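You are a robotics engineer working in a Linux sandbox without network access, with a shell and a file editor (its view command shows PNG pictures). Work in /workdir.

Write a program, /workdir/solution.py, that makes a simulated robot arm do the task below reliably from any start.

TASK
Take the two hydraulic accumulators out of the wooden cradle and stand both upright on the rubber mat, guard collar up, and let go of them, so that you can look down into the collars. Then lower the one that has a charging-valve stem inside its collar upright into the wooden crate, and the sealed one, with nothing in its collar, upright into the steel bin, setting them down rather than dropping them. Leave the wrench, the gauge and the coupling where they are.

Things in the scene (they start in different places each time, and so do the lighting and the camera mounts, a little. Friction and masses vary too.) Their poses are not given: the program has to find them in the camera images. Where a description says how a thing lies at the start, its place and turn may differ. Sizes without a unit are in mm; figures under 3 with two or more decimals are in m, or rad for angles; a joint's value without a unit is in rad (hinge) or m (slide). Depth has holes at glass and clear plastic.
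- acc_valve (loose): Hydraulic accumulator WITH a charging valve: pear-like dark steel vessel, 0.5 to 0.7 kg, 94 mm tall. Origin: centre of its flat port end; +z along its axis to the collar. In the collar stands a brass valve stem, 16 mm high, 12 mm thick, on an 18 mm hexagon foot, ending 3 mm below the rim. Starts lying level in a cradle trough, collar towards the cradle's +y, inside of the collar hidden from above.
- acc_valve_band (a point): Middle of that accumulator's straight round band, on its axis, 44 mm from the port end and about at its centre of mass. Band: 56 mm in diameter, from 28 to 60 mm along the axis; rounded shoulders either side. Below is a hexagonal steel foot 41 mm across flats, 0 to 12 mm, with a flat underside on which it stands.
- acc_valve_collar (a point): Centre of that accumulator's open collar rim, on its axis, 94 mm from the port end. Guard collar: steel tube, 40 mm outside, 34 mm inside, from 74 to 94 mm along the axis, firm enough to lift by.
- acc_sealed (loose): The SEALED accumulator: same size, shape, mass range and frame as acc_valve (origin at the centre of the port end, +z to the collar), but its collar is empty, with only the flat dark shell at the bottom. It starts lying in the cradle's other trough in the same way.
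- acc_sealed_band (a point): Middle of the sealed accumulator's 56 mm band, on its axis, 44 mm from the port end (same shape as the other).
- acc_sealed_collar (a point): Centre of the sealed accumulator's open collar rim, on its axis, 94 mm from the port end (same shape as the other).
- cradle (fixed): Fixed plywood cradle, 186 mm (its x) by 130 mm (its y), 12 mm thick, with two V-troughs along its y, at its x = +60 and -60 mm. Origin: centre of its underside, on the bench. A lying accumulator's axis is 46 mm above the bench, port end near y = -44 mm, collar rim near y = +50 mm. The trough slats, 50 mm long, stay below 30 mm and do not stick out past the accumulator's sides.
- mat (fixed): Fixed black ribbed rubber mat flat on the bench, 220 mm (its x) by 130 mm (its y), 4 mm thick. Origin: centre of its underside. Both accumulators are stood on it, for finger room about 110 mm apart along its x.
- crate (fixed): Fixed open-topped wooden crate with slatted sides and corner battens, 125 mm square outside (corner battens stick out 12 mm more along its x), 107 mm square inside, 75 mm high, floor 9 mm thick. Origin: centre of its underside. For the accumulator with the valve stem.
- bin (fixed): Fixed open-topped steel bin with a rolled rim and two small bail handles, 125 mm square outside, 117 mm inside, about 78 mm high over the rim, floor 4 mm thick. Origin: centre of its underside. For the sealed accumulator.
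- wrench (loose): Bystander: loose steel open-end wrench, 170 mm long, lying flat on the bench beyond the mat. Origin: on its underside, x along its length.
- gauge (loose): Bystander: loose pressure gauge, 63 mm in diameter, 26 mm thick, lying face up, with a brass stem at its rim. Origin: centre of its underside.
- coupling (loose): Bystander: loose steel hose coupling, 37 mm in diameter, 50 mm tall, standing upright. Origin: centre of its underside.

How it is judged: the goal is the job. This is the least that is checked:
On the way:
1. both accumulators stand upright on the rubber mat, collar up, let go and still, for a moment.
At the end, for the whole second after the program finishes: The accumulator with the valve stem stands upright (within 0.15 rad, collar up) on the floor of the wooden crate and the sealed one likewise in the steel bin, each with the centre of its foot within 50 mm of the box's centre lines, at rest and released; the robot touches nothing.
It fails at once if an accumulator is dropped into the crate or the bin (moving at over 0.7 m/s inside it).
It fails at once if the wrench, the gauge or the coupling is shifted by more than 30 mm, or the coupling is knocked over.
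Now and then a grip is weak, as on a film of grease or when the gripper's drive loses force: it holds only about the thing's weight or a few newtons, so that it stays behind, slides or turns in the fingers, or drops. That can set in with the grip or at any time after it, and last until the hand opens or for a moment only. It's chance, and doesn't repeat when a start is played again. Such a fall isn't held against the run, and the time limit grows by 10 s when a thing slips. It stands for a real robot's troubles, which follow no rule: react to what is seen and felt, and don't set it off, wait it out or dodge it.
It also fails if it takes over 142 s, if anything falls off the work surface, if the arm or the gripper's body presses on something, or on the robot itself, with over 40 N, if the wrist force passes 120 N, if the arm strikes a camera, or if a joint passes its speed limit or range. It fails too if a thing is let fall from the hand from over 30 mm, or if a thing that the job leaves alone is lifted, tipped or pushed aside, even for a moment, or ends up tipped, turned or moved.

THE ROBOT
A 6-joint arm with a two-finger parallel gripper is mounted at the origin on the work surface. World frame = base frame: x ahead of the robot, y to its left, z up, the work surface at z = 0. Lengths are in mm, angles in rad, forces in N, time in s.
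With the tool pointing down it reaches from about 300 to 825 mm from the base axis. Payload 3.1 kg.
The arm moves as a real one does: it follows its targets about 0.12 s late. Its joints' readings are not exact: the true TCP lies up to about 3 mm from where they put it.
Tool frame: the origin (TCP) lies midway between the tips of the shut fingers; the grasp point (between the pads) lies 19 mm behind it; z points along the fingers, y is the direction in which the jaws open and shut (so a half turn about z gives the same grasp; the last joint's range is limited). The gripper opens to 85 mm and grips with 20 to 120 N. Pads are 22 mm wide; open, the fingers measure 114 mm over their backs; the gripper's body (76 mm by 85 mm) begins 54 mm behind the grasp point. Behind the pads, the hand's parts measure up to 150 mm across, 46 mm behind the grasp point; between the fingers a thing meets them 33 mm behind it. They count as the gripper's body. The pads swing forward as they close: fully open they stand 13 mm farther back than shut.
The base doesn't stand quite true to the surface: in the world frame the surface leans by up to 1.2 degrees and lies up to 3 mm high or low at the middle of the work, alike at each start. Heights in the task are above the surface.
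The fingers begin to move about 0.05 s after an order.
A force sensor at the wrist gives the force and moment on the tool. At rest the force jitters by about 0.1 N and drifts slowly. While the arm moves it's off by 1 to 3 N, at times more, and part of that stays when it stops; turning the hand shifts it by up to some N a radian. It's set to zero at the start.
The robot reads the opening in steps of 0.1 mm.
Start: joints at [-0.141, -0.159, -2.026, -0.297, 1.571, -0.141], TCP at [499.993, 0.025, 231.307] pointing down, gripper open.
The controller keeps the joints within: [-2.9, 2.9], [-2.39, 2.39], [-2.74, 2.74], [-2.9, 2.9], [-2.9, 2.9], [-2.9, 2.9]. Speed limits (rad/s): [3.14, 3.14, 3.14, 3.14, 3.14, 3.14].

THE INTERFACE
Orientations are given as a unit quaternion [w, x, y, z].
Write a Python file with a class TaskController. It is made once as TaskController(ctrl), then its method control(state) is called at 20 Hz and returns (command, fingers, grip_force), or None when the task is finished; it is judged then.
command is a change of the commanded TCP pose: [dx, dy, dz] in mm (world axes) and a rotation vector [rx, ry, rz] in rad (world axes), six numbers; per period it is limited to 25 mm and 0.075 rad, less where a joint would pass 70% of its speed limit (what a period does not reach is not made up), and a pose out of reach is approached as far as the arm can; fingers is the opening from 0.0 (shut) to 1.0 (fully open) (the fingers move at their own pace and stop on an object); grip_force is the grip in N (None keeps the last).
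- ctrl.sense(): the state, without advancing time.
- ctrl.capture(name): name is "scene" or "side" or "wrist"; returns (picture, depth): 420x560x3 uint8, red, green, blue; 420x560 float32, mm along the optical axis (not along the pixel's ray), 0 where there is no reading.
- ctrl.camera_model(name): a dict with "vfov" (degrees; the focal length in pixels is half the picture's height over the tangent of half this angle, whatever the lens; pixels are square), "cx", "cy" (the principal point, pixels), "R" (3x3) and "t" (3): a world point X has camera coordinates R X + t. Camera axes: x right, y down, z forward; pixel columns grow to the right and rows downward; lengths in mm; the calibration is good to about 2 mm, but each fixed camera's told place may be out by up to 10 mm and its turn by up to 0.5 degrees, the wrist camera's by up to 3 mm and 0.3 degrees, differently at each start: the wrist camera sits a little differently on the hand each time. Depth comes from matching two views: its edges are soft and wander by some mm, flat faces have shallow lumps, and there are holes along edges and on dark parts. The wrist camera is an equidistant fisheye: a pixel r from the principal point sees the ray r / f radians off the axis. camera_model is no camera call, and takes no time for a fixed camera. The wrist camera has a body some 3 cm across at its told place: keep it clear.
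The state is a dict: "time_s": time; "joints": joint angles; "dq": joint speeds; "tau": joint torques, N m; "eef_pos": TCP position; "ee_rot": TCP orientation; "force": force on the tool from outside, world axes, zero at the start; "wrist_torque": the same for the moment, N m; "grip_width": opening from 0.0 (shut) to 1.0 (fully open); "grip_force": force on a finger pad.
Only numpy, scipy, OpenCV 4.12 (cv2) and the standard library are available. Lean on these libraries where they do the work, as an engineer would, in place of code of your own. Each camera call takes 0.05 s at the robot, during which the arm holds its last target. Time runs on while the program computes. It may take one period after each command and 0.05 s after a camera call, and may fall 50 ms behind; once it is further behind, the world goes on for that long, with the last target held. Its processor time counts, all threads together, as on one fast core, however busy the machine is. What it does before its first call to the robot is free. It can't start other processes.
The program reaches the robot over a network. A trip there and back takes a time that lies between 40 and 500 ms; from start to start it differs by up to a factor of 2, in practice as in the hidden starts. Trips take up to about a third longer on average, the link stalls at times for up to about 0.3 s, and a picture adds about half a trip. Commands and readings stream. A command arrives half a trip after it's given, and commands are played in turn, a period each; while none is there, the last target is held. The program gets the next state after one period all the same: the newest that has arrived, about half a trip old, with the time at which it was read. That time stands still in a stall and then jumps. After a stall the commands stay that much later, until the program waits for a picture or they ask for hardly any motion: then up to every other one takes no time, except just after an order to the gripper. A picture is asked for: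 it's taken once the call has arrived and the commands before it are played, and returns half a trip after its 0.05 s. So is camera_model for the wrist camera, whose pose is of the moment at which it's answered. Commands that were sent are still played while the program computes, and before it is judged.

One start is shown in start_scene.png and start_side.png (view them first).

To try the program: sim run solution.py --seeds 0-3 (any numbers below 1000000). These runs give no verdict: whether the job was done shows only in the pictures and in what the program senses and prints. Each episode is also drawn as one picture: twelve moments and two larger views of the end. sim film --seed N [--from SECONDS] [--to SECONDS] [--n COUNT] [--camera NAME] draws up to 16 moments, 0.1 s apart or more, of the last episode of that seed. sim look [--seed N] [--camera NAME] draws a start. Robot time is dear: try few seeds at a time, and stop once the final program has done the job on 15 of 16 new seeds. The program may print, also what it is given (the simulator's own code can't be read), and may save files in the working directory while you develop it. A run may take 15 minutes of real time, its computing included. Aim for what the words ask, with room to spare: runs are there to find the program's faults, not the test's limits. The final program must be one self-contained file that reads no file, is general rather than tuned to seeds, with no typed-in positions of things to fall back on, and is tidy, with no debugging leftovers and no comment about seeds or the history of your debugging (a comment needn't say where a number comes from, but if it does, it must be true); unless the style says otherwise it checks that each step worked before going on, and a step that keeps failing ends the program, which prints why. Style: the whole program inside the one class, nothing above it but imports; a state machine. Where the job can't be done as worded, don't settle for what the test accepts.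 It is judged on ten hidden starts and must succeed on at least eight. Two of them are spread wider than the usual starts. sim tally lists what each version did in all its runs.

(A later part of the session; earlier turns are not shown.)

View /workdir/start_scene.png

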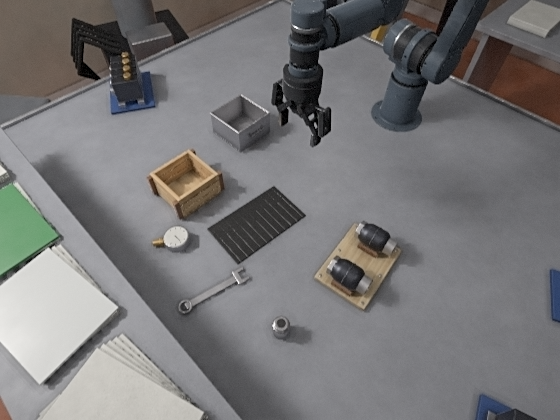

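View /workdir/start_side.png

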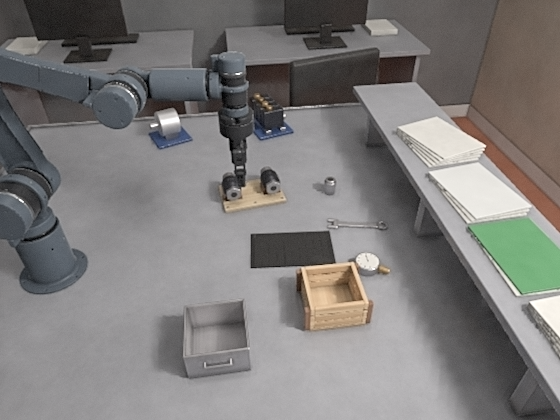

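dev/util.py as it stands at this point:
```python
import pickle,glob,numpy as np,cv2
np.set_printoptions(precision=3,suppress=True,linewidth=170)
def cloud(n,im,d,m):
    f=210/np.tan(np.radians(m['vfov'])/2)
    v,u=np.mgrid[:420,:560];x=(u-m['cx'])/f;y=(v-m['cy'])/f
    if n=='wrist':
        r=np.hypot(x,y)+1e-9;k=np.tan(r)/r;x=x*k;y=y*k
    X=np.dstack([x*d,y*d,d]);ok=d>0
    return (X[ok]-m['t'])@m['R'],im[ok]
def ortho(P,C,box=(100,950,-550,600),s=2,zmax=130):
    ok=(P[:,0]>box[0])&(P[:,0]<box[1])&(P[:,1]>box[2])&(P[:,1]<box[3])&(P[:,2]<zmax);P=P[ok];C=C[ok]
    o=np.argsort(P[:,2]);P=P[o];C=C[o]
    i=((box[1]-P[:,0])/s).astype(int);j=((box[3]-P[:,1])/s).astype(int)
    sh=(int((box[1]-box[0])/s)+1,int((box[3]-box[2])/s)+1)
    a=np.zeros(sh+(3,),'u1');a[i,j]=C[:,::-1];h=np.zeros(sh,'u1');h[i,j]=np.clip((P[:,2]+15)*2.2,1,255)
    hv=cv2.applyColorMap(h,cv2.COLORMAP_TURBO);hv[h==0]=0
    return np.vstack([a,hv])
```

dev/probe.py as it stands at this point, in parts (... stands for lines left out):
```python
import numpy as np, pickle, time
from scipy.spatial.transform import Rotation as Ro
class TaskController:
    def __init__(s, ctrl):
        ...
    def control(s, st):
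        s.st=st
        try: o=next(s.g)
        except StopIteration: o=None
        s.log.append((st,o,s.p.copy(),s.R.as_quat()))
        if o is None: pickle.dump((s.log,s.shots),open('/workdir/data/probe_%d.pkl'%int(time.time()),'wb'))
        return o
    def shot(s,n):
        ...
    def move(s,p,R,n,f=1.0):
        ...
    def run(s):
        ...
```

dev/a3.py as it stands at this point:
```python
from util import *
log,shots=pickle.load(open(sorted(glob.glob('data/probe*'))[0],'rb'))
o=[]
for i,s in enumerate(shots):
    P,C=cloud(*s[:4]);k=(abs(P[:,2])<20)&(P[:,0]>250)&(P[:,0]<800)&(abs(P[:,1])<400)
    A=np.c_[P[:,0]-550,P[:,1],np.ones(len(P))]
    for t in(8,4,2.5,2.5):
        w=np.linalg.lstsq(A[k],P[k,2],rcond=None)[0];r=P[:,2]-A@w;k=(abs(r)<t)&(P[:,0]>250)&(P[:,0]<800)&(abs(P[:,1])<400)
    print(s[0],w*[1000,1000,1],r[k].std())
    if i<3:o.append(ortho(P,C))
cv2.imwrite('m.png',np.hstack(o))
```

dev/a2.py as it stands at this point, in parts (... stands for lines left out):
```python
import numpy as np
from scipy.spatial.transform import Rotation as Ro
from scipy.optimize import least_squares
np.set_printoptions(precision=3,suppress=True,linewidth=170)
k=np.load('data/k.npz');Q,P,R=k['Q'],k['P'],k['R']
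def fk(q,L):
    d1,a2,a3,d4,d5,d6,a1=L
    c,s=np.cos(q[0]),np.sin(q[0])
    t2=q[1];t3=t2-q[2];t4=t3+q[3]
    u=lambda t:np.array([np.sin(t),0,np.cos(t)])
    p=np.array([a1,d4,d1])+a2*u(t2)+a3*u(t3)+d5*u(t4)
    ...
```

```bash
cd /workdir; cat > solution.py <<'E'
from collections import Counter
from itertools import product
from types import SimpleNamespace

import cv2
import numpy as np
from scipy import ndimage
from scipy.optimize import least_squares
from scipy.spatial import cKDTree
from scipy.spatial.transform import Rotation


class TaskController:
    """Stands two accumulators on the mat, looks into their collars and sorts them into boxes.

    A state machine: each state is a method that yields one command per period and returns
    the name of the next state.

        SURVEY -> MAP -> CHOOSE -> (LOCATE) -> REACH -> GRIP -> LIFT -> CARRY -> SET_DOWN
        -> RELEASE -> CHOOSE ... -> INSPECT -> CHOOSE ... -> CONFIRM -> DONE

    A lying accumulator is gripped across its band with the hand leaning towards the collar,
    so that the hand still comes from above after the quarter turn. A standing one is gripped
    by its collar. PUT_BACK and SEARCH deal with a grip that slips.
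    Units are mm, rad, N and s. An accumulator's pose is the centre of its band and its axis.
    """

    PERIOD = 0.05
    UP = np.array([0.0, 0.0, 1.0])
    MAX_TRIES = 4

    # Arm: shoulder height, upper arm, forearm, sideways offset, wrist link, wrist to TCP.
    LINKS = (234.23, 338.05, 356.35, 70.29, 207.65, 232.51)
    # Joint ranges used: inside the limits, and clear of singular and folded postures.
    Q_LOW = np.array([-2.7, -1.6, -2.62, -2.1, 0.42, -2.8])
    Q_HIGH = np.array([2.7, 1.6, -0.3, 1.6, 2.72, 2.8])
    FULL_OPENING = 85.0
    GRIP_FORCE = 70.0
    SPEED_EMPTY = (450.0, 1.3)      # mm/s, rad/s
    SPEED_LOADED = (300.0, 1.1)
    SPEED_NEAR = (110.0, 0.6)
    SPEED_TOUCH = 6.0
    JOINT_SPEED = 1.6
    TOUCH_FORCE = 8.0
    BUMP_FORCE = 30.0
    CLEARANCE = 25.0
    STAND_OFF = 65.0
    TEST_LIFT = 22.0
    HOVER = 22.0

    # Accumulator: outline as (distance along the axis from the band's centre, radius).
    OUTLINE = ((-44, 0), (-44, 21.7), (-32, 21.7), (-31, 20), (-26, 24.5), (-21, 27), (-16, 28),
               (16, 28), (21, 26.8), (26, 23.5), (30, 20), (50, 20), (50, 17), (31, 17), (31, 0))
    FOOT, RIM, RADIUS, COLLAR_RADIUS = 44.0, 50.0, 28.0, 20.0
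    TROUGH_SPACING = 120.0
    MAT_HALF, MAT_TOP, MAT_SPOT = (110.0, 65.0), 4.0, 56.0
    # Boxes: half the width inside, half the width outside, rim height, floor height.
    BOX_SIZES = {"crate": (53.5, 62.5, 75.0, 9.0), "bin": (58.5, 62.5, 78.0, 4.0)}

    # Top-down grid over the bench.
    CELL, GRID_ORIGIN, GRID_SHAPE = 4.0, np.array([0.0, -800.0]), (250, 400)

    def __init__(self, ctrl):
        self.ctrl = ctrl
        self.states = {
            "SURVEY": self.survey, "MAP": self.map_bench, "CHOOSE": self.choose,
            "LOCATE": self.locate, "REACH": self.reach, "GRIP": self.grip, "LIFT": self.lift,
            "PUT_BACK": self.put_back, "CARRY": self.carry, "SET_DOWN": self.set_down,
            "RELEASE": self.release, "SEARCH": self.search, "INSPECT": self.inspect,
            "CONFIRM": self.confirm}
        self.shape_table = self.make_shape_table()
        self.failures = Counter()
        self.now = None             # newest robot state
        self.pos = self.rot = None  # commanded TCP pose
        self.opening = self.FULL_OPENING
        self.cameras = {}
        self.hand_eye = None        # wrist camera's rotation and place in the tool frame
        self.plane = np.zeros(3)    # bench surface: z = plane . (x, y, 1)
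        self.fixed_views = {}
        self.mat = None
        self.boxes = {}
        self.fixtures = np.empty((0, 3))
        self.accs = []
        self.acc = None             # the accumulator being worked on
        self.grasp = None
        self.held = None            # its pose in the tool frame while gripped
        self.place = None
        self.enter("SURVEY")

    # ------------------------------------------------------------------ state machine

    def control(self, state):
        self.now = state
        if self.pos is None:
            self.pos, self.rot = self.tool_pose()
        while self.phase in self.states:
            try:
                return next(self.step), self.opening / self.FULL_OPENING, self.GRIP_FORCE
            except StopIteration as finished:
                self.enter(finished.value)
        return None

    def enter(self, phase):
        self.phase = phase
        self.step = self.states[phase]() if phase in self.states else None

    def retry(self, reason, next_phase):
        """Go on to next_phase, unless this step has failed too often."""
        key = (self.phase, id(self.acc))
        self.failures[key] += 1
        if self.failures[key] >= self.MAX_TRIES:
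            return self.stop(f"{reason} ({self.MAX_TRIES} failures of this step)")
        print(f"{self.now['time_s']:.1f} s, {self.phase}: {reason}; going on with {next_phase}")
        return next_phase

    def stop(self, reason):
        print(f"Stopped in {self.phase}: {reason}")
        return "FAILED"

    # ------------------------------------------------------------------ states

    def survey(self):
        """Find the mat, the boxes and the accumulators roughly, with the fixed cameras."""
        yield from self.hold(1)
        for name in ("scene", "side"):
            view = self.take(name)
            view.plane = self.fit_plane(view.points)
            view.height = self.height(view.points, view.plane)
            view.mat = self.find_mat(view)
            self.fixed_views[name] = view
        self.read_hand_eye()
        scene, side = self.fixed_views.values()
        if scene.mat is None:
            return self.retry("the mat is not seen", "SURVEY")
        self.mat, self.plane = scene.mat, scene.plane
        self.register_fixed_cameras()
        both = self.merge([self.aligned(view) for view in (scene, side)])
        self.boxes = self.find_boxes(both)
        if not self.boxes:
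            return self.retry("the crate and the bin are not both seen", "SURVEY")
        self.accs = self.find_pair(self.aligned(scene)) or self.find_pair(both)
        if not self.accs:
            return self.retry("the two accumulators are not seen", "SURVEY")
        self.map_fixtures()
        return "MAP"

    def map_bench(self):
        """Measure the bench, the mat and the boxes with the wrist camera."""
        things = [self.mat, *self.boxes.values()]
        view = yield from self.look_down(np.mean([t.xy for t in things], axis=0), 440.0, True)
        if view is None:
            return self.stop("no clear way to a view of the boxes")
        plane = self.fit_plane(view.points)
        view.height = self.height(view.points, plane)
        mat = self.find_mat(view, near=self.mat.xy)
        if mat is None or not all([self.refine_box(b, view) for b in self.boxes.values()]):
            return self.retry("the wrist camera does not find the mat and both boxes", "MAP")
        for acc in self.accs:
            acc.centre[:2] += mat.xy - self.mat.xy
        self.mat, self.plane = mat, plane
        self.register_fixed_cameras()
        self.map_fixtures()
        return "CHOOSE"

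    def choose(self):
        """Pick the next job from where the accumulators are."""
        yield from self.hold(1)
        if all(acc.box for acc in self.accs):
            waiting = [acc for acc in self.accs if not self.in_its_box(acc)]
            if not waiting:
                return "CONFIRM"
        else:
            waiting = [acc for acc in self.accs if not self.stands_on_mat(acc)]
            if not waiting:
                return "INSPECT"
        if not any(acc is self.acc for acc in waiting):
            self.acc = min(waiting, key=lambda acc: np.hypot(*acc.centre[:2]))
        return "LOCATE" if self.acc.axis is None else "REACH"

    def locate(self):
        """Measure the pose of a roughly known accumulator from above."""
        view = yield from self.look_down(self.acc.centre[:2], 290.0)
        if view is None:
            return self.stop("the accumulator is out of reach")
        for acc in self.accs:
            if acc.axis is None and np.linalg.norm(acc.centre - self.acc.centre) < 140:
                self.update(acc, self.fit_unknown(view, acc))
        if self.acc.axis is None:
            return self.retry("no accumulator where one was expected", "SEARCH")
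        return "CHOOSE"

    def reach(self):
        """Go to the stand-off pose of the best grasp and measure again from there."""
        for _ in range(3):
            grasp = self.plan_grasp()
            if grasp is None:
                return self.retry("no grasp is clear and within reach", "SEARCH")
            self.opening = grasp.opening
            if not (yield from self.travel(grasp.start, grasp.rot)):
                return self.retry("the way to the accumulator is not clear", "SEARCH")
            view = yield from self.look()
            if not self.update(self.acc, self.fit_known(view, self.acc)):
                return self.retry("the accumulator is not where it was", "SEARCH")
            self.grasp = self.plan_grasp()
            if (self.grasp and np.linalg.norm(self.grasp.start - self.pos) < 15
                    and self.angle(self.grasp.rot, self.rot) < 0.3):
                return "GRIP"
        return self.retry("the accumulator's pose does not settle", "SEARCH")

    def grip(self):
        """Move in and shut the fingers; their width tells whether they caught it."""
        grasp = self.grasp
        self.opening = grasp.opening
        clear = ((yield from self.line(grasp.start, grasp.rot))
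                 and (yield from self.line(grasp.pos, grasp.rot)))
        yield from self.hold(3)
        if clear:
            yield from self.move_fingers(0.0)
            if abs(self.width() - grasp.width) < 5:
                self.held = self.to_tool(self.acc)
                return "LIFT"
        yield from self.let_go()
        self.acc.axis = None
        return self.retry("the fingers did not close on the accumulator", "CHOOSE")

    def lift(self):
        """Lift a little and check that the accumulator came along."""
        yield from self.line(self.pos + self.TEST_LIFT * self.UP, self.rot)
        seen = yield from self.look_in_hand()
        if seen is None or self.differs(seen, self.held, 5.0, 0.2):
            return self.retry("the accumulator slipped on lifting", "PUT_BACK")
        return "CARRY"

    def put_back(self):
        """Lower a badly held accumulator to where it came from, to grip it afresh."""
        if self.holding():
            yield from self.touch_down(self.pos[2] - self.grasp.pos[2], speed=12.0)
        yield from self.let_go()
        self.acc.axis = None
        return "CHOOSE"

    def carry(self):
        """Bring the accumulator over its place, and see how it sits in the hand."""
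        self.place = self.plan_place()
        if self.place is None:
            return self.stop("no clear place to put the accumulator down")
        arrived = yield from self.travel(self.place.pos + self.HOVER * self.UP, self.place.rot)
        seen = yield from self.look_in_hand()
        if not self.holding():
            return self.retry("the accumulator fell from the hand", "SEARCH")
        if seen is None:
            return self.retry("the accumulator is not recognised in the hand", "CARRY")
        if self.differs(seen, self.held, 4.0, 0.1):
            self.held = seen
            return self.retry("the accumulator moved in the fingers", "CARRY")
        return "SET_DOWN" if arrived else self.retry("the carry was interrupted", "CARRY")

    def set_down(self):
        """Lower until the support is felt, and check the pose before letting go."""
        yield from self.line(self.place.pos + 6.0 * self.UP, self.place.rot)
        felt = yield from self.touch_down(15.0, self.SPEED_TOUCH)
        seen = yield from self.look_in_hand(resync=False)
        if not self.holding():
            return self.retry("the accumulator slid out of the fingers", "SEARCH")
        self.held = seen or self.held
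        pose = self.to_world(self.held)
        gap = self.height(pose.centre) - self.place.height
        aligned = pose.axis @ self.place.axis > np.cos(0.2)
        if aligned and gap < (8.0 if felt else 3.0):
            self.update(self.acc, pose)
            return "RELEASE"
        yield from self.line(self.pos + self.HOVER * self.UP, self.rot)
        return self.retry("the accumulator did not come to rest squarely", "CARRY")

    def release(self):
        """Open, back away and check that the accumulator stays as it was put."""
        yield from self.let_go()
        view = yield from self.look()
        if not self.update(self.acc, self.fit_known(view, self.acc)):
            return self.retry("the accumulator moved when it was let go", "SEARCH")
        if not (self.stands_on_mat(self.acc) or self.in_its_box(self.acc)):
            return self.retry("the accumulator does not stand in its place yet", "CHOOSE")
        return "CHOOSE"

    def search(self):
        """Find a lost accumulator, as something on the bench that was not there before."""
        last = self.acc.centre if self.held is None else self.to_world(self.held).centre
        self.acc.axis = None
        if self.held is not None:
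            yield from self.let_go()
        self.opening = self.FULL_OPENING
        view = yield from self.look_down(last[:2], 400.0)
        found = view and self.find_stray(view, last)
        if found is None:
            views = [self.aligned(self.take(name), name) for name in self.fixed_views]
            found = self.find_stray(self.merge(views), last)
        if found is None:
            return self.retry("the accumulator is nowhere to be seen", "SEARCH")
        self.acc.centre = found
        return "LOCATE"

    def inspect(self):
        """Look down into both collars; the one with brass in it goes to the crate."""
        view = yield from self.look_over_both(300.0)
        if view is None:
            return self.retry("the accumulators are not both seen on the mat", "CHOOSE")
        if not all(self.stands_on_mat(acc) for acc in self.accs):
            return self.retry("an accumulator no longer stands on the mat", "CHOOSE")
        brass = [self.brass_share(view, acc) for acc in self.accs]
        if max(brass) < 0.1 or min(brass) > 0.4 * max(brass):
            return self.retry(f"cannot tell the collars apart {np.round(brass, 2)}", "INSPECT")
        for acc, share in zip(self.accs, brass):
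            acc.box = self.boxes["crate" if share == max(brass) else "bin"]
        return "CHOOSE"

    def confirm(self):
        """A last look at both boxes."""
        view = yield from self.look_over_both(400.0)
        if view is None or not all(self.in_its_box(acc) for acc in self.accs):
            return self.retry("the accumulators are not both seen standing in their boxes", "CHOOSE")
        print(f"Done at {self.now['time_s']:.1f} s: valve in the crate, sealed one in the bin.")
        return "DONE"

    # ------------------------------------------------------------------ actions

    def hold(self, periods):
        for _ in range(periods):
            yield np.zeros(6)

    def step_to(self, pos, rot):
        command = np.r_[pos - self.pos, Rotation.from_matrix(rot @ self.rot.T).as_rotvec()]
        self.pos, self.rot = pos, rot
        return command

    def follow(self, path, seconds, speed):
        """Play path(u), u from 0 to 1, within the speed limits. False if cut short."""
        pos, rot = path(np.linspace(0, 1, 61))
        turns = Rotation.from_matrix(rot[1:] @ rot[:-1].transpose(0, 2, 1)).magnitude()
        joints, _ = self.inverse(pos, rot)
        seconds = max(seconds, 60 * turns.max() / speed[1],
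                      60 * np.linalg.norm(np.diff(pos, axis=0), axis=1).max() / speed[0],
                      60 * np.abs(np.diff(joints, axis=0)).max() / self.JOINT_SPEED)
        count = int(np.ceil(seconds / self.PERIOD))
        poses = list(zip(*path(np.linspace(0, 1, count + 1))))
        force, width = self.now["force"], self.width()
        for index in range(1, count + 1):
            if np.linalg.norm(self.now["force"]) > max(self.BUMP_FORCE, np.linalg.norm(force) + 20):
                for pose in poses[max(index - 14, 0):index][::-1]:
                    yield self.step_to(*pose)
                return False
            if self.held is not None and abs(self.width() - width) > 5:
                return False
            yield self.step_to(*poses[index])
        return True

    def line(self, pos, rot):
        """A short straight move close to things."""
        start_pos, start_rot = self.pos, self.rot
        turn = Rotation.from_matrix(rot @ start_rot.T).as_rotvec()

        def path(u):
            s = self.ease(u)[:, None]
            return (start_pos + s * (pos - start_pos),
                    Rotation.from_rotvec(s * turn).as_matrix() @ start_rot)

        seconds = self.move_time(np.linalg.norm(pos - start_pos), self.SPEED_NEAR[0], 400.0)
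        return (yield from self.follow(path, seconds, self.SPEED_NEAR))

    def travel(self, pos, rot):
        """Go up, across and down, on the lowest arch that is clear. False if there is none."""
        speed = self.SPEED_EMPTY if self.held is None else self.SPEED_LOADED
        obstacles = self.obstacles(with_target=self.held is None)
        opening = self.opening if self.held is None else self.width()
        best = None
        for rise in (0, 20, 40, 65, 90, 130, 180):
            path, seconds = self.arch(pos, rot, max(self.pos[2], pos[2]) + rise, speed)
            way, turns = path(np.linspace(0, 1, 40))
            room = self.room(way, turns, opening, obstacles, self.held)
            wanted = np.minimum(self.CLEARANCE, np.minimum(
                room[0] + 0.2 * np.linalg.norm(way - way[0], axis=1),
                room[-1] + 0.2 * np.linalg.norm(way - way[-1], axis=1)))
            spare = (room - wanted).min()
            if self.inverse(way, turns, slack=0.08)[1].all() and (best is None or spare > best[0] + 1):
                best = (spare, path, seconds)
                if spare > -3:
                    break
        if best is None or best[0] < -15:
            return False
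        return (yield from self.follow(best[1], best[2], speed))

    def arch(self, pos, rot, top, speed):
        """Path and duration of blended up, across and down moves. The joints set the turn."""
        ends = np.array([self.pos, pos])
        (q0, q1), _ = self.inverse(ends, np.array([self.rot, rot]))
        radius, bearing = np.hypot(ends[:, 0], ends[:, 1]), np.arctan2(ends[:, 1], ends[:, 0])
        up, down = top - ends[:, 2]
        t_up, t_down = (self.move_time(d, speed[0]) for d in (up, down))
        t_across = max(self.move_time(np.linalg.norm(ends[1, :2] - ends[0, :2]), speed[0]),
                       self.move_time(self.angle(self.rot, rot), speed[1], 4.0))
        start_across = 0.5 * t_up
        total = start_across + t_across + 0.6 * t_down
        total = max(total, t_up + t_down)

        def path(u):
            t = u * total
            s = self.ease((t - start_across) / t_across)
            r, b = np.interp(s, (0, 1), radius), np.interp(s, (0, 1), bearing)
            z = ends[0, 2] + up * self.ease(t / t_up) - down * self.ease((t - total) / t_down + 1)
            return np.c_[r * np.cos(b), r * np.sin(b), z], self.orientation(q0 + np.outer(s, q1 - q0))

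        return path, total

    def touch_down(self, depth, speed):
        """Creep down by at most depth. On contact, return to where it began and say so."""
        yield from self.await_arrival()
        rest = self.now["force"][2]
        lag = self.pos[2] - self.now["eef_pos"][2]
        stride = speed * self.PERIOD
        count = int(depth / stride)
        for index in range(count + 14):
            if self.now["force"][2] - rest > self.TOUCH_FORCE:
                back = self.now["eef_pos"][2] + lag - self.pos[2]
                for _ in range(3):
                    yield self.step_to(self.pos + back / 3 * self.UP, self.rot)
                return True
            yield self.step_to(self.pos - stride * (index < count) * self.UP, self.rot)
        return False

    def await_arrival(self):
        """Wait until the delayed readings show the arm at rest at its target."""
        for _ in range(30):
            yield from self.hold(1)
            if (np.linalg.norm(self.now["eef_pos"] - self.pos) < 4
                    and np.abs(self.now["dq"]).max() < 0.012):
                return

    def move_fingers(self, opening):
        """Order an opening and wait until the fingers are there or rest on something."""
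        self.opening = opening
        start, steady = self.width(), []
        for _ in range(50):
            yield from self.hold(1)
            if abs(self.width() - opening) < 2:
                return
            if not steady or abs(self.width() - steady[0][1]) > 0.3:
                steady = []
            steady.append((self.now["time_s"], self.width()))
            if abs(self.width() - start) > 3 and steady[-1][0] - steady[0][0] > 0.2:
                return

    def let_go(self):
        """Open the fingers and back away along them."""
        if self.holding():
            yield from self.move_fingers(min(self.width() + self.spread(), self.FULL_OPENING))
        self.held = None
        yield from self.line(self.pos - self.STAND_OFF * self.rot[:, 2], self.rot)

    def spread(self):
        """How much wider than the held thing the fingers can open here."""
        obstacles = self.obstacles(with_target=False)
        wide = min(self.width() + 30, self.FULL_OPENING)
        return 30.0 if self.room(self.pos[None], self.rot[None], wide, obstacles)[0] > 3 else 12.0

    def look(self, resync=True):
        """A wrist picture with the arm at rest."""
        yield from self.hold(5)
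        view = self.take("wrist")
        if resync:
            self.pos, self.rot = self.tool_pose()
        return view

    def look_down(self, xy, camera_height, whole_bench=False):
        """A wrist picture from above xy, or None if no such view can be reached."""
        place = self.hand_eye[1]
        options = []
        for yaw, rise, back in product(np.radians(range(-180, 180, 30)), (0, 60), (0, 70)):
            rot = Rotation.from_euler("xz", (np.pi, yaw)).as_matrix()
            camera = self.on_bench(xy, camera_height + rise) + 0.08 * camera_height * rot[:, 0]
            camera[:2] -= back * xy / np.linalg.norm(xy)
            cost = (rise + back) / 50 + (3 * abs(yaw) if whole_bench else 0)
            options.append(SimpleNamespace(pos=camera - rot @ place, rot=rot, cost=cost,
                                           opening=self.FULL_OPENING))
        best = self.best_option(options, self.obstacles(with_target=True), least=15.0)
        self.opening = self.FULL_OPENING
        if best is None or not (yield from self.travel(best.pos, best.rot)):
            return None
        return (yield from self.look())

    def look_over_both(self, camera_height):
        """Measure both accumulators in one view from above, which is returned if both are seen."""
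        first, second = (acc.centre[:2] for acc in self.accs)
        view = yield from self.look_down((first + second) / 2, camera_height)
        seen = []
        for acc in self.accs:
            seen.append(view is not None and self.update(acc, self.fit_known(view, acc)))
            if not seen[-1]:
                acc.axis = None
        return view if all(seen) else None

    def look_in_hand(self, resync=True):
        """The held accumulator's pose in the tool frame, or None if it is not seen there."""
        view = yield from self.look(resync)
        if not self.holding():
            return None
        expected = self.to_world(self.held)
        pose = self.fit_known(view, expected, either_way=False)
        if pose is None:
            pos, rot = self.tool_pose()
            pads = pos - 20 * rot[:, 2]
            near = np.linalg.norm(view.points - pads, axis=1) < 100
            turns = Rotation.from_rotvec(np.outer(np.radians(range(0, 360, 45)), rot[:, 1]))
            guesses = [SimpleNamespace(centre=pads - shift * axis, axis=axis)
                       for axis in turns.apply(expected.axis) for shift in (0, 40)]
            pose = self.fit_shape(view, self.loose(view, near, self.acc), guesses)
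        return pose and self.to_tool(pose)

    # ------------------------------------------------------------------ planning

    def plan_grasp(self):
        """The best clear grasp: by the collar if it stands, otherwise across the band."""
        centre, axis = self.acc.centre, self.acc.axis
        options = []

        def add(point, depth, forward, jaw, width, opening, cost):
            rot = np.column_stack([np.cross(jaw, forward), jaw, forward])
            pos = point + (depth + self.pad_setback(width)) * forward
            options.append(SimpleNamespace(pos=pos, rot=rot, start=pos - self.STAND_OFF * forward,
                                           width=width, opening=opening, cost=cost))

        level = np.cross(axis, self.UP if abs(axis[2]) < 0.95 else (1.0, 0.0, 0.0))
        rolls = Rotation.from_rotvec(np.outer(np.radians(range(0, 360, 15)), axis))
        for jaw in rolls.apply(level / np.linalg.norm(level)):
            if axis[2] > 0.7:
                add(centre + self.RIM * axis, 16.0, -axis, jaw, 2 * self.COLLAR_RADIUS, 66.0, 0.0)
            side = np.cross(jaw, axis)
            for lean, flip, opening in product((40, 30, 50, 15, 0, -20, -40), (1, -1), (85.0, 68.0)):
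                forward = -np.sin(np.radians(lean)) * axis - np.cos(np.radians(lean)) * side
                if forward[2] < -0.55 and abs(jaw[2]) < 0.55:
                    cost = (abs(lean - 40) / 10 + 4 * abs(jaw[2]) + 4 * (flip < 0) + 4 * (lean < 25)
                            + 2 * (opening < 85) + 6 * (axis[2] > 0.7))
                    add(centre, 10.0, forward, flip * jaw, 2 * self.RADIUS, opening, cost)
        return self.best_option(options, self.obstacles(with_target=False), least=1.0,
                                retreat=True, ample=10.0)

    def plan_place(self):
        """The best clear way to stand the held accumulator; failing that, to lay it on the mat."""
        along = np.array([np.cos(self.mat.yaw), np.sin(self.mat.yaw)])
        across = np.array([-along[1], along[0]])
        mat_spots = [(self.mat.xy + x * along + y * across, self.MAT_TOP, cost)
                     for x, y, cost in ((self.MAT_SPOT, 0, 0), (-self.MAT_SPOT, 0, 0), (0, 0, 4),
                                        (75, 25, 4), (75, -25, 4), (-75, 25, 4), (-75, -25, 4))]
        normal = self.normal()
        obstacles = self.obstacles(with_target=False)
        # The turn that points the hand down as nearly as a level axis allows.
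        lying = Rotation.align_vectors([(1, 0, 0), -self.UP], [self.held.axis, self.UP],
                                       weights=[np.inf, 1])[0]
        standing = Rotation.align_vectors([normal], [self.held.axis])[0]
        plans = [(standing, self.FOOT, mat_spots), (lying, self.RADIUS, mat_spots)]
        box = self.acc.box
        if box is not None and self.held.axis[2] < -0.9:
            plans.insert(0, (standing, self.FOOT, [(box.xy, box.floor, 0)]))
        yaws = Rotation.from_rotvec(np.outer(np.radians(range(0, 360, 15)), normal))
        for turn, reach, spots in plans:
            options = [SimpleNamespace(pos=self.on_bench(xy, floor + reach) - rot @ self.held.centre,
                                       rot=rot, axis=rot @ self.held.axis, height=floor + reach,
                                       opening=min(self.width() + 30, self.FULL_OPENING), cost=cost)
                       for xy, floor, cost in spots for rot in (yaws * turn).as_matrix()]
            best = self.best_option(options, obstacles, least=3.0, retreat=True, held=self.held)
            if best is not None:
                return best
        return None

    def best_option(self, options, obstacles, least, retreat=False, held=None, ample=20.0):
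        """The cheapest reachable tool pose, counting joint travel, posture and room to spare."""
        if not options:
            return None
        pos, rot = np.array([o.pos for o in options]), np.array([o.rot for o in options])
        stages = [pos - back * rot[:, :, 2] for back in ((0, 30, self.STAND_OFF) if retreat else (0,))]
        joints, reachable = self.inverse(pos, rot)
        reachable &= self.inverse(stages[-1], rot)[1]
        here = self.inverse(self.pos[None], self.rot[None])[0]
        cost = (np.array([o.cost for o in options]) + 0.4 * np.linalg.norm(joints - here, axis=1)
                + 0.5 * (joints[:, 4] - np.pi / 2) ** 2 + 0.3 * joints[:, 3] ** 2
                + 2.0 * np.maximum(np.abs(joints[:, 5]) - 2.3, 0))
        best, best_cost = None, np.inf
        for i in np.argsort(cost):
            if cost[i] >= best_cost:
                break
            if not reachable[i]:
                continue
            way = np.array([stage[i] for stage in stages])
            room = self.room(way, rot[[i] * len(way)], options[i].opening, obstacles).min()
            if held is not None:
                centres, radii = self.acc_spheres(held)
                room = min(room, (obstacles.query(pos[i] + centres @ rot[i].T)[0] - radii).min())
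            total = cost[i] + 0.2 * max(ample - room, 0)
            if room >= least and total < best_cost:
                best, best_cost = options[i], total
        return best

    def obstacles(self, with_target):
        """A search tree of points on everything that the robot must keep clear of."""
        points = [self.fixtures]
        for acc in self.accs:
            if acc is not self.acc or with_target:
                points.append(self.acc_points(acc))
        return cKDTree(np.vstack(points))

    def room(self, pos, rot, opening, obstacles, held=None):
        """For each tool pose, the least distance from the robot and its load to anything else."""
        centres, radii = self.robot_spheres(pos, rot, opening, held)
        apart = obstacles.query(centres, distance_upper_bound=120.0)[0]
        return (np.minimum(apart, self.height(centres)) - radii).min(axis=1)

    def robot_spheres(self, pos, rot, opening, held=None):
        """Spheres round the hand, its load and the arm: centres for each pose, and radii."""
        centres, radii = self.hand_spheres(opening)
        if held is not None:
            load = self.acc_spheres(held)
            centres, radii = np.vstack([centres, load[0]]), np.r_[radii, load[1]]
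        hand = pos[:, None] + centres @ rot.transpose(0, 2, 1)
        chain = self.skeleton(self.inverse(pos, rot)[0])
        arm = np.concatenate([np.linspace(chain[:, i], chain[:, i + 1], 7, axis=1)
                              for i in range(chain.shape[1] - 1)], axis=1)
        return np.concatenate([hand, arm], axis=1), np.r_[radii, np.full(arm.shape[1], 62.0)]

    def hand_spheres(self, opening):
        tip, half = -self.pad_setback(opening), opening / 2
        spheres = [(0, 0, z, 46) for z in (-115, -150, -185)] + [(*self.hand_eye[1], 20)]
        for x, y in product((-1, 1), (-1, 1)):
            spheres += [(5 * x, (half + 7) * y, tip - z, 7) for z in (6, 15, 24, 33)]
            spheres += [(7 * x, (half + 9) * y, tip - 46, 11), (7 * x, (half + 19) * y, tip - 62, 13),
                        (7 * x, (52 + half / 5) * y, -90, 15), (20 * x, 24 * y, -92, 20),
                        (9 * x, (half / 2 + 7) * y, -68, 11)]
        spheres = np.array(spheres, float)
        return spheres[:, :3], spheres[:, 3]

    def acc_spheres(self, pose):
        return (pose.centre + np.outer((-26, -14, 0, 14, 34), pose.axis),
                np.array([25.0, 28.0, 28.0, 28.0, 23.0]))

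    def acc_points(self, acc):
        """Points on an accumulator's surface; on a ball round it while its axis is unknown."""
        if acc.axis is None:
            return acc.centre + 50 * Rotation.create_group("I").apply((0.3, 0.5, 0.81))
        along = np.linspace(-self.FOOT, self.RIM, 12)
        radius = np.interp(along, *np.transpose(self.OUTLINE[1:-3]))
        turn = np.radians(range(0, 360, 20))
        ring = Rotation.align_vectors([acc.axis], [self.UP])[0].apply(
            np.c_[np.cos(turn), np.sin(turn), 0 * turn])
        return np.vstack([acc.centre + s * acc.axis + r * ring for s, r in zip(along, radius)])

    def box_points(self, box):
        side = np.linspace(-1, 1, 25)
        square = np.vstack([np.c_[side, 0 * side + s][:, ::flip] for s in (-1, 1) for flip in (1, -1)])
        square = square @ self.turn_2d(box.yaw).T
        return np.vstack([self.on_bench(box.xy + half * square, height)
                          for half in (box.inner, box.outer + 3)
                          for height in np.linspace(15, box.rim, 9)])

    # ------------------------------------------------------------------ seeing

    def take(self, name):
        """A picture as coloured points in the world frame, without the robot's own."""
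        picture, depth = self.ctrl.capture(name)
        self.now = self.ctrl.sense()
        pos, rot = self.tool_pose()
        if name not in self.cameras:
            self.add_camera(name, self.ctrl.camera_model(name))
        camera = self.cameras[name]
        window = np.ones((3, 3), np.uint8)
        jump = cv2.dilate(depth, window) - cv2.erode(np.where(depth > 0, depth, 1e4), window)
        good = (depth > 0) & (depth < 1900) & (jump < 4 + 0.03 * depth)
        local = camera.rays[good] * depth[good, None]
        if name == "wrist":
            points = pos + (self.hand_eye[1] + local @ self.hand_eye[0].T) @ rot.T
        else:
            points = (local - camera.model["t"]) @ camera.model["R"]
        view = SimpleNamespace(points=points, colour=picture[good].astype(np.float32),
                               area=(depth[good] / camera.focal) ** 2, height=self.height(points))
        cells = (points[:, :2] - self.GRID_ORIGIN) / self.CELL
        keep = ((cells >= 0) & (cells < self.GRID_SHAPE)).all(axis=1) & (view.height > -30)
        if name == "wrist":
            keep &= ~self.on_hand((points - pos) @ rot)
        view = self.subset(view, keep)
        view.tool = (pos, rot, self.width())
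        return view

    def add_camera(self, name, model):
        focal = 210 / np.tan(np.radians(model["vfov"]) / 2)
        rows, columns = np.mgrid[:420, :560]
        slope = np.dstack([columns - model["cx"], rows - model["cy"]]) / focal
        if name == "wrist":
            off_axis = np.linalg.norm(slope, axis=2, keepdims=True) + 1e-9
            slope *= np.tan(off_axis) / off_axis
        self.cameras[name] = SimpleNamespace(model=model, focal=focal,
                                             rays=np.dstack([slope, np.ones(rows.shape)]))

    def read_hand_eye(self):
        """The wrist camera's pose on the hand; the arm must be at rest."""
        model = self.ctrl.camera_model("wrist")
        self.now = self.ctrl.sense()
        pos, rot = self.tool_pose()
        self.hand_eye = (rot.T @ model["R"].T, rot.T @ (-model["R"].T @ model["t"] - pos))
        self.add_camera("wrist", model)

    def on_hand(self, local):
        """Which of these points, in the tool frame, belong to the hand."""
        x, y, z = np.abs(local[:, 0]), np.abs(local[:, 1]), local[:, 2]
        half = self.width() / 2
        tip = -self.pad_setback(self.width())
        pads = (x < 16) & (y > half - 5) & (y < half + 24) & (z < tip + 7) & (z > tip - 45)
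        links = (x < 26) & (y < 85) & (z < tip - 33) & (y > half - 8 + 0.6 * (z - tip + 33))
        return pads | links | ((x < 50) & (y < 85) & (z < -66))

    def aligned(self, view, name=None):
        """A fixed camera's view without the robot, shifted to agree on the bench and the mat."""
        reference = self.fixed_views[name] if name else view
        height = self.height(view.points, reference.plane)
        points = self.on_bench(view.points[:, :2] + reference.shift, height)
        pos, rot, width = view.tool
        centres, radii = self.robot_spheres(pos[None], rot[None], width)
        keep = np.hypot(points[:, 0], points[:, 1]) > 170
        high = np.flatnonzero(keep & (height > 20))
        for centre, radius in zip(centres[0], radii):
            high_near = np.linalg.norm(points[high] - centre, axis=1) < 1.4 * radius + 35
            keep[high[high_near]] = False
            high = high[~high_near]
        moved = SimpleNamespace(points=points, colour=view.colour, area=view.area, height=height)
        return self.subset(moved, keep)

    def register_fixed_cameras(self):
        for view in self.fixed_views.values():
            shift = np.zeros(2) if view.mat is None else self.mat.xy - view.mat.xy
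            view.shift = shift if np.linalg.norm(shift) < 40 else np.zeros(2)

    def map_fixtures(self):
        """Points on all that stands on the bench, but for the accumulators."""
        view = self.merge([self.aligned(view) for view in self.fixed_views.values()])
        points, height = (a[(view.height > 9) & (view.height < 500)] for a in (view.points, view.height))
        keep = np.ones(len(points), bool)
        for acc in self.accs:
            keep &= (np.linalg.norm(points[:, :2] - acc.centre[:2], axis=1) > 75) | (height < 14)
        for box in self.boxes.values():
            keep &= self.box_offset(box, points) > box.outer + 35
        voxels, counts = np.unique(np.round(points[keep] / 6).astype(np.int32) @ (1 << 20, 1 << 10, 1),
                                   return_index=True)
        points = points[keep][counts]
        crowded = cKDTree(points).query_ball_point(points, 13.0, return_length=True) >= 5
        self.fixtures = np.vstack([points[crowded], *map(self.box_points, self.boxes.values())])

    def fit_plane(self, points):
        reach = np.hypot(points[:, 0], points[:, 1])
        points = points[(reach > 250) & (reach < 850)][::7]
        design = np.c_[points[:, :2], np.ones(len(points))]
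        plane = np.array([0, 0, np.median(points[np.abs(points[:, 2]) < 30, 2])])
        for tolerance in (15, 7, 4, 2.5, 2.5):
            near = np.abs(points[:, 2] - design @ plane) < tolerance
            plane = np.linalg.lstsq(design[near], points[near, 2], rcond=None)[0]
        return plane

    def cells(self, points):
        cells = ((points[:, :2] - self.GRID_ORIGIN) / self.CELL).astype(int)
        return tuple(np.clip(cells, 0, np.subtract(self.GRID_SHAPE, 1)).T)

    def occupancy(self, points):
        grid = np.zeros(self.GRID_SHAPE, np.uint8)
        grid[self.cells(points)] = 1
        return cv2.morphologyEx(grid, cv2.MORPH_CLOSE, np.ones((3, 3), np.uint8))

    def grid_distance(self, xy):
        offset = (np.indices(self.GRID_SHAPE).T + 0.5) * self.CELL + self.GRID_ORIGIN - xy
        return np.linalg.norm(offset, axis=2).T

    def match(self, field, allowed, zones, yaws):
        """Best place and turn of a template; zones(x, y) gives its (mask, weight) pairs."""
        span = np.arange(-38, 39) * self.CELL
        offsets = np.dstack(np.meshgrid(span, span, indexing="ij"))
        best = SimpleNamespace(score=-np.inf)
        for yaw in yaws:
            x, y = np.abs(offsets @ self.turn_2d(yaw)).transpose(2, 0, 1)
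            kernel = sum(weight * mask / mask.sum() for mask, weight in zones(x, y))
            score = cv2.filter2D(field.astype(np.float32), -1, kernel.astype(np.float32))
            _, peak, _, (column, row) = cv2.minMaxLoc(score, allowed.astype(np.uint8))
            if peak > best.score:
                xy = self.GRID_ORIGIN + (np.array([row, column]) + 0.5) * self.CELL
                best = SimpleNamespace(score=peak, xy=xy, yaw=yaw)
        return best

    def find_mat(self, view, near=None):
        """The dark rectangle of the mat's size at bench level."""
        flat = self.subset(view, np.abs(view.height - 2) < 7)
        field = np.full(self.GRID_SHAPE, np.nan)
        field[self.cells(flat.points)] = np.log(flat.colour.mean(axis=1) + 10)
        field = field[tuple(ndimage.distance_transform_edt(
            np.isnan(field), return_distances=False, return_indices=True))]

        def zones(x, y):
            outside = np.maximum(x - self.MAT_HALF[0], y - self.MAT_HALF[1])
            return ((outside < 0, -0.5), ((outside < 0) & (outside > -16), -0.5),
                    ((outside > 0) & (outside < 16), 1))

        allowed = self.within_reach() if near is None else self.grid_distance(near) < 40
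        yaw = self.mat.yaw if near is not None else self.match(
            field, allowed, zones, np.radians(range(-90, 90, 12))).yaw
        mat = self.match(field, allowed, zones, yaw + np.radians(range(-6, 7, 2)))
        return mat if mat.score > 0.25 else None

    def within_reach(self):
        reach = self.grid_distance(np.zeros(2))
        return (reach > 280) & (reach < 850)

    def find_boxes(self, view):
        """Two hollow squares at rim height; the browner one is the crate."""
        rims = self.subset(view, (view.height > 52) & (view.height < 92))
        field, allowed = self.occupancy(rims.points), self.within_reach()

        def zones(x, y):
            half = np.maximum(x, y)
            return (np.abs(half - 58) < 7, 1), (half < 42, -1), (np.abs(half - 82) < 6, -0.5)

        found = []
        for _ in range(2):
            box = self.match(field, allowed, zones, np.radians(range(-45, 45, 9)))
            if box.score < 0.3:
                return {}
            allowed &= self.grid_distance(box.xy) > 115
            red, _, blue = np.median(rims.colour[self.box_offset(box, rims.points) < 68], axis=0)
            box.brown = (red - blue) / (red + blue)
            found.append(box)
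        boxes = dict(zip(("bin", "crate"), sorted(found, key=lambda box: box.brown)))
        for name, box in boxes.items():
            box.inner, box.outer, box.rim, box.floor = self.BOX_SIZES[name]
        return boxes if boxes["crate"].brown - boxes["bin"].brown > 0.06 else {}

    def refine_box(self, box, view):
        high = view.points[(view.height > 60) & (view.height < 90)]
        rim = high[self.box_offset(box, high) < box.outer + 22]
        if len(rim) < 150:
            return False

        def misfit(v):
            trial = SimpleNamespace(xy=v[:2], yaw=v[2])
            return self.box_offset(trial, rim) - (box.inner + box.outer) / 2

        fit = least_squares(misfit, np.r_[box.xy, box.yaw], loss="soft_l1", f_scale=4.0,
                            x_scale=(1, 1, 0.02))
        box.xy, box.yaw = fit.x[:2], fit.x[2]
        return np.median(np.abs(fit.fun)) < 6

    def blobs(self, view):
        """Connected groups of points that are of about an accumulator's size."""
        count, labels, stats, _ = cv2.connectedComponentsWithStats(self.occupancy(view.points))
        label = labels[self.cells(view.points)]
        blobs = []
        for index in range(1, count):
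            area = stats[index, cv2.CC_STAT_AREA] * self.CELL ** 2
            if 600 < area < 8000 and stats[index, 2:4].max() * self.CELL < 135:
                part = self.subset(view, label == index)
                top = np.percentile(part.height, 97)
                xy = np.percentile(part.points[:, :2], (3, 97), axis=0).mean(axis=0)
                blobs.append(SimpleNamespace(centre=self.on_bench(xy, top - self.RADIUS), top=top,
                                             area=area, axis=None, box=None))
        return blobs

    def find_pair(self, view):
        """Two blobs as high and as far apart as accumulators in the cradle."""
        keep = (view.height > 42) & (view.height < 130) & self.within_reach()[self.cells(view.points)]
        for box in self.boxes.values():
            keep &= self.box_offset(box, view.points) > box.outer + 25
        blobs = [b for b in self.blobs(self.subset(view, keep)) if 62 < b.top < 88 and b.area > 1500]
        pairs = [(abs(np.linalg.norm(a.centre - b.centre) - self.TROUGH_SPACING), [a, b])
                 for i, a in enumerate(blobs) for b in blobs[:i]]
        error, pair = min(pairs, key=lambda item: item[0], default=(np.inf, []))
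        return pair if error < 25 else []

    def find_stray(self, view, last):
        """The centre of the unexplained blob nearest to last, or None."""
        high = np.flatnonzero((view.height > 32) & (view.height < 150))
        apart = self.obstacles(with_target=False).query(view.points[high], distance_upper_bound=20)[0]
        blobs = [b for b in self.blobs(self.subset(view, high[apart > 12])) if b.top > 48 and b.area > 1200]
        return min((b.centre for b in blobs), key=lambda c: np.linalg.norm(c - last), default=None)

    def make_shape_table(self):
        """Signed distance to the accumulator's outline, by half mm along and off its axis."""
        solid = np.zeros((2561, 1281), np.uint8)
        outline = np.array(self.OUTLINE + tuple((s, -r) for s, r in self.OUTLINE[::-1]))
        cv2.fillPoly(solid, [np.round(8 * (outline + (160, 80)))[:, ::-1].astype(np.int32)], 1)
        outer, inner = (cv2.distanceTransform(m, cv2.DIST_L2, cv2.DIST_MASK_PRECISE)
                        for m in (1 - solid, solid))
        return (outer - inner)[::4, 640::4] / 8

    def off_surface(self, points, centre, axis):
        offset = points - centre
        along = offset @ axis
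        radial = np.linalg.norm(offset - np.outer(along, axis), axis=1)
        return ndimage.map_coordinates(self.shape_table, [2 * (along + 160), 2 * radial],
                                       order=1, mode="nearest", output=float)

    def loose(self, view, mask, acc):
        """Indices of the masked points that are not the bench, a box or the other accumulator."""
        index = np.flatnonzero(mask & (view.height > 17))
        for box in self.boxes.values():
            offset = self.box_offset(box, view.points[index])
            index = index[(np.abs(offset - 60) > 12) | (view.height[index] > box.rim + 5)]
        for other in self.accs:
            if other is not acc and other.axis is not None:
                index = index[self.off_surface(view.points[index], other.centre, other.axis) > 6]
        return index

    def fit_shape(self, view, index, guesses):
        """Fit the accumulator's shape to the indexed points from each guess; the best, or None."""
        area = view.area[index].sum()
        if area < 900:
            return None
        points = view.points[index[::max(len(index) // 900, 1)]]
        best = None
        for guess in guesses:
            sideways = np.linalg.svd(guess.axis[None])[2][1:] / 40

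            def pose(v):
                axis = guess.axis + v[3:] @ sideways
                return guess.centre + v[:3], axis / np.linalg.norm(axis)

            fit = least_squares(lambda v: self.off_surface(points, *pose(v - 10)), np.full(5, 10.0),
                                loss="cauchy", f_scale=2.0, diff_step=0.02, max_nfev=25, ftol=1e-4)
            misfit = np.minimum(fit.fun ** 2, 16).mean()
            if best is None or misfit < best.misfit:
                centre, axis = pose(fit.x - 10)
                best = SimpleNamespace(centre=centre, axis=axis, misfit=misfit,
                                       share=np.mean(np.abs(fit.fun) < 2.5))
        return best if best.share > 0.6 else None

    def fit_known(self, view, expected, either_way=True):
        """Measure an accumulator close to its expected pose."""
        owner = expected if any(expected is acc for acc in self.accs) else self.acc
        near = np.flatnonzero(np.linalg.norm(view.points - expected.centre, axis=1) < 85)
        pose = expected
        for gate in (12.0, 7.0):
            mask = np.zeros(len(view.points), bool)
            mask[near] = self.off_surface(view.points[near], pose.centre, pose.axis) < gate
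            guesses = [pose]
            if either_way and abs(pose.axis[2]) < 0.7:
                guesses.append(SimpleNamespace(centre=pose.centre + 3 * pose.axis, axis=-pose.axis))
            pose = self.fit_shape(view, self.loose(view, mask, owner), guesses)
            if pose is None:
                return None
        return pose

    def fit_unknown(self, view, acc):
        """Measure an accumulator of which only the rough place is known."""
        near = np.linalg.norm(view.points[:, :2] - acc.centre[:2], axis=1) < 70
        index = self.loose(view, near & (view.height > 30) & (view.height < 150), acc)
        if len(index) < 100:
            return None
        points = view.points[index]
        top = np.percentile(view.height[index], 97)
        xy = np.median(points[:, :2], axis=0)
        long_way = np.r_[np.linalg.eigh(np.cov(points[:, :2].T))[1][:, 1], 0.0]
        guesses = []
        for pitch in np.radians(range(0, 360, 45)):
            axis = np.cos(pitch) * long_way + np.sin(pitch) * self.UP
            below = self.RADIUS + 20 * abs(axis[2])
            guesses.append(SimpleNamespace(centre=self.on_bench(xy, top - below), axis=axis))
        return self.fit_shape(view, index, guesses)

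    def brass_share(self, view, acc):
        """How much of the middle of the collar is yellower than the bench."""
        def yellowness(colour):
            return (colour[:, 0] - colour[:, 2]) / (colour[:, 0] + colour[:, 2] + 40)

        offset = view.points - acc.centre
        along = offset @ acc.axis
        inside = (along > 20) & (np.linalg.norm(offset - np.outer(along, acc.axis), axis=1) < 13)
        neutral = np.median(yellowness(view.colour[np.abs(view.height) < 3]))
        return np.mean(yellowness(view.colour[inside]) > neutral + 0.12) if inside.any() else 0.0

    # ------------------------------------------------------------------ bookkeeping

    def update(self, acc, pose):
        """Record a measured pose, if there is one. Nearly upright or level counts as exactly so."""
        if pose is None:
            return False
        normal = self.normal()
        axis, rise = pose.axis, pose.axis @ normal
        if rise > np.cos(0.15):
            axis = normal
        elif abs(rise) < 0.08:
            axis = (axis - rise * normal) / np.sqrt(1 - rise ** 2)
        acc.centre, acc.axis = pose.centre + 20 * (pose.axis - axis) * (rise > 0.7), axis
        return True

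    def stands(self, acc, floor):
        return (acc.axis is not None and acc.axis @ self.normal() > np.cos(0.15)
                and abs(self.height(acc.centre) - floor - self.FOOT) < 9)

    def stands_on_mat(self, acc):
        offset = np.abs((acc.centre[:2] - self.mat.xy) @ self.turn_2d(self.mat.yaw))
        return self.stands(acc, self.MAT_TOP) and (offset < np.subtract(self.MAT_HALF, 26)).all()

    def in_its_box(self, acc):
        return (acc.box is not None and self.stands(acc, acc.box.floor)
                and self.box_offset(acc.box, acc.centre) < 38)

    def width(self):
        return self.now["grip_width"] * self.FULL_OPENING

    def holding(self):
        return self.opening == 0 and self.width() > 2

    def tool_pose(self):
        return (np.array(self.now["eef_pos"], float),
                Rotation.from_quat(np.roll(self.now["ee_rot"], -1)).as_matrix())

    def to_tool(self, pose):
        pos, rot = self.tool_pose()
        return SimpleNamespace(centre=(pose.centre - pos) @ rot, axis=pose.axis @ rot)

    def to_world(self, pose):
        pos, rot = self.tool_pose()
        return SimpleNamespace(centre=pos + rot @ pose.centre, axis=rot @ pose.axis)

    # ------------------------------------------------------------------ geometry

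    def inverse(self, pos, rot, slack=0.0):
        """Joint angles for tool poses, elbow up, and whether each lies in the ranges used."""
        base, upper, fore, offset, link, hand = self.LINKS
        forward = rot[:, :, 2]
        wrist = pos - hand * forward
        reach = np.maximum(np.hypot(wrist[:, 0], wrist[:, 1]), offset + 1)
        q1 = np.arctan2(wrist[:, 1], wrist[:, 0]) - np.arcsin(offset / reach)
        unturn = Rotation.from_rotvec(np.outer(-q1, self.UP))
        wrist, forward, thumb = (unturn.apply(np.array(v)) for v in (wrist, forward, rot[:, :, 0]))
        q5 = np.arccos(np.clip(-forward[:, 1], -1, 1))
        pitch = np.arctan2(forward[:, 0], forward[:, 2]) % (2 * np.pi) - np.pi / 2
        along = np.c_[np.sin(pitch), 0 * pitch, np.cos(pitch)]
        q6 = np.arctan2((np.cross(along, thumb) * forward).sum(axis=1), (along * thumb).sum(axis=1))
        x, _, z = (wrist - link * along - base * self.UP).T
        bend = np.arccos(np.clip((x * x + z * z - upper ** 2 - fore ** 2) / (2 * upper * fore), -1, 1))
        q2 = np.arctan2(x, z) - np.arctan2(fore * np.sin(bend), upper + fore * np.cos(bend))
        joints = np.c_[q1, q2, -bend, pitch - q2 - bend, q5, q6]
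        return joints, ((joints > self.Q_LOW - slack) & (joints < self.Q_HIGH + slack)).all(axis=1)

    @staticmethod
    def orientation(joints):
        q1, q2, q3, q4, q5, q6 = joints.T
        wrist = Rotation.from_euler("ZYX", np.c_[q1, q2 - q3 + q4 - np.pi / 2, q5 + np.pi / 2])
        return (wrist * Rotation.from_rotvec(np.outer(q6, (0, 0, 1)))).as_matrix()

    def skeleton(self, joints):
        """Shoulder, elbow and the two wrist joints, for each row of joint angles."""
        base, upper, fore, offset, link, _ = self.LINKS
        pitches = np.cumsum(joints[:, 1:4] * (1, -1, 1), axis=1)
        out = np.cumsum(np.c_[0 * joints[:, 0], (upper, fore, link) * np.sin(pitches)], axis=1)
        up = base + np.cumsum(np.c_[0 * joints[:, 0], (upper, fore, link) * np.cos(pitches)], axis=1)
        aside = np.array([0, 0, offset / 2, offset])
        cos, sin = np.cos(joints[:, :1]), np.sin(joints[:, :1])
        return np.dstack([out * cos - aside * sin, out * sin + aside * cos, up])

    def height(self, points, plane=None):
        plane = self.plane if plane is None else plane
        return points[..., 2] - points[..., :2] @ plane[:2] - plane[2]

    def on_bench(self, xy, height):
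        z = xy @ self.plane[:2] + self.plane[2] + height
        return np.concatenate([xy, np.asarray(z)[..., None]], axis=-1)

    def normal(self):
        normal = np.r_[-self.plane[:2], 1.0]
        return normal / np.linalg.norm(normal)

    def box_offset(self, box, points):
        """Distance from a box's centre, measured squarely to its walls."""
        return np.abs((points[..., :2] - box.xy) @ self.turn_2d(box.yaw)).max(axis=-1)

    def pad_setback(self, opening):
        return 13.0 * (opening / self.FULL_OPENING) ** 2.2

    @staticmethod
    def subset(view, keep):
        return SimpleNamespace(**{k: getattr(view, k)[keep] for k in ("points", "colour", "area", "height")})

    @staticmethod
    def merge(views):
        return SimpleNamespace(**{k: np.concatenate([getattr(v, k) for v in views]) for k in vars(views[0])})

    @staticmethod
    def differs(a, b, distance, angle):
        return np.linalg.norm(a.centre - b.centre) > distance or a.axis @ b.axis < np.cos(angle)

    @staticmethod
    def turn_2d(yaw):
        return np.array([[np.cos(yaw), -np.sin(yaw)], [np.sin(yaw), np.cos(yaw)]])

    @staticmethod
    def angle(rot_a, rot_b):
        return Rotation.from_matrix(rot_a @ rot_b.T).magnitude()

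    @staticmethod
    def ease(u):
        return (1 - np.cos(np.pi * np.clip(u, 0, 1))) / 2

    @staticmethod
    def move_time(distance, speed, acceleration=1200.0):
        """Duration of an eased move that keeps within a speed and an acceleration."""
        return max(np.pi / 2 * distance / speed, np.pi * np.sqrt(distance / (2 * acceleration)), 0.05)
E
cat > dev/wrap.py <<'E'

import pickle, time, os, traceback
_Base = TaskController
class _Rec:
    def __init__(s,c): s.c=c; s.shots=[]; s.models={}; s.owner=None
    def sense(s): return s.c.sense()
    def capture(s,n):
        im,d=s.c.capture(n); o=s.owner
        import copy
        s.shots.append(dict(n=n,im=im,d=d,st=s.c.sense(),phase=o.phase,snap=copy.deepcopy({k:getattr(o,k) for k in('plane','mat','boxes','accs','acc','held','hand_eye','opening','pos','rot')}))); return im,d
    def camera_model(s,n):
        m=s.c.camera_model(n); s.models.setdefault(n,(m,s.c.sense())); return m
class TaskController(_Base):
    def __init__(s,ctrl):
        np.set_printoptions(precision=2,suppress=True,linewidth=170)
        s.rec=_Rec(ctrl); s.rec.owner=s; s.log=[]; s.txt=[]; s.cpu=0
        super().__init__(s.rec)
    def say(s,*a): s.txt.append(' '.join(map(str,a)))
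    def enter(s,p):
        s.say('%.1f'%(s.now['time_s'] if s.now else 0),p, 'w%.1f f%.0f'%(s.width(),s.now['grip_force']) if s.now else '', s.now['force'] if s.now else '', 'cpu %.1f'%s.cpu); super().enter(p)
    def fit_shape(s,v,i,g):
        r=super().fit_shape(v,i,g)
        s.say('      fit n=%d area=%.0f'%(len(i),v.area[i].sum()),r and (r.centre,r.axis,round(float(r.misfit),2),round(float(r.share),2))); return r
    def look_in_hand(s,resync=True):
        r=yield from super().look_in_hand(resync)
        s.say('   inhand',r and (r.centre,r.axis),'exp',s.held.centre,s.held.axis); return r
    def brass_share(s,v,a):
        r=super().brass_share(v,a); s.say('   brass',r); print('brass %.2f'%r); return r
    def plan_grasp(s):
        r=super().plan_grasp(); s.say('   grasp',r and (r.pos,r.rot[:,2],r.cost,s.inverse(r.pos[None],r.rot[None])[0][0])); return r
    def plan_place(s):
        r=super().plan_place(); s.say('   place',r and (r.pos,r.rot[:,2],r.cost,s.inverse(r.pos[None],r.rot[None])[0][0])); return r
    def touch_down(s,d,speed):
        z=s.pos[2]; r=yield from super().touch_down(d,speed); s.say('   touch',r,'after %.1f'%(z-s.pos[2])); return r
    def control(s,st):
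        t=time.process_time()
        try: o=super().control(st)
        except Exception: print(traceback.format_exc()); o=None
        s.cpu+=time.process_time()-t
        s.log.append((st,s.phase,s.pos.copy(),s.opening))
        if o is None:
            tag='/workdir/data/run_%03d'%(1+len([f for f in os.listdir('/workdir/data') if f.endswith('.txt')]))+'_%d'%(s.mat.xy.sum() if s.mat else 0)
            open(tag+'.txt','w').write('\n'.join(s.txt)+'\n')
            pickle.dump((s.log,s.rec.shots,s.rec.models,s.fixtures),open(tag+'.pkl','wb')); print(tag)
        return o
E
cat > dev/off.py <<'E'
import sys; sys.path.insert(0,'/workdir')
from util import *
from solution import TaskController as T
import time
log,shots=pickle.load(open(sorted(glob.glob('data/probe*'))[0],'rb'))
class C:
    i=0
    def capture(s,n): s.i={'scene':0,'side':1,'wrist':3}[n]; return shots[s.i][1:3]
    def sense(s): return shots[s.i][4]
    def camera_model(s,n): return shots[{'scene':0,'side':1,'wrist':2}[n]][3]
c=T(C()); st=shots[0][4]
Q=np.array([l[0]['joints'] for l in log]);k=np.load('data/k.npz')
print(abs(c.inverse(k['P'],k['R'])[0]-Q).max(),abs(c.orientation(Q)-k['R']).max())
t=time.process_time()
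while c.phase in('SURVEY',): c.control(st)
print(time.process_time()-t,c.phase,c.mat,c.boxes,c.accs,len(c.fixtures),[v.shift for v in c.fixed_views.values()],sep='\n')
cv2.imwrite('m.png',ortho(c.fixtures,np.full((len(c.fixtures),3),255),box=(0,1000,-800,800),zmax=600))
from types import SimpleNamespace as N
for acc,a in zip(c.accs,[.35,.35]): acc.axis=np.array([-np.sin(a),np.cos(a),0])
c.acc=c.accs[0];t=time.process_time();g=c.plan_grasp();print(g,time.process_time()-t)
c.pos,c.rot=g.pos,g.rot;c.held=N(centre=(c.acc.centre-g.pos)@g.rot,axis=c.acc.axis@g.rot);c.now=dict(st,grip_width=56/85);t=time.process_time();p=c.plan_place();print(p,c.inverse(p.pos[None],p.rot[None]),time.process_time()-t)
c.pos=c.pos+[0,0,22];t=time.process_time();print(len(list(c.travel(p.pos+[0,0,22],p.rot))),time.process_time()-t)
E
OMP_NUM_THREADS=1 python3 dev/off.py
```

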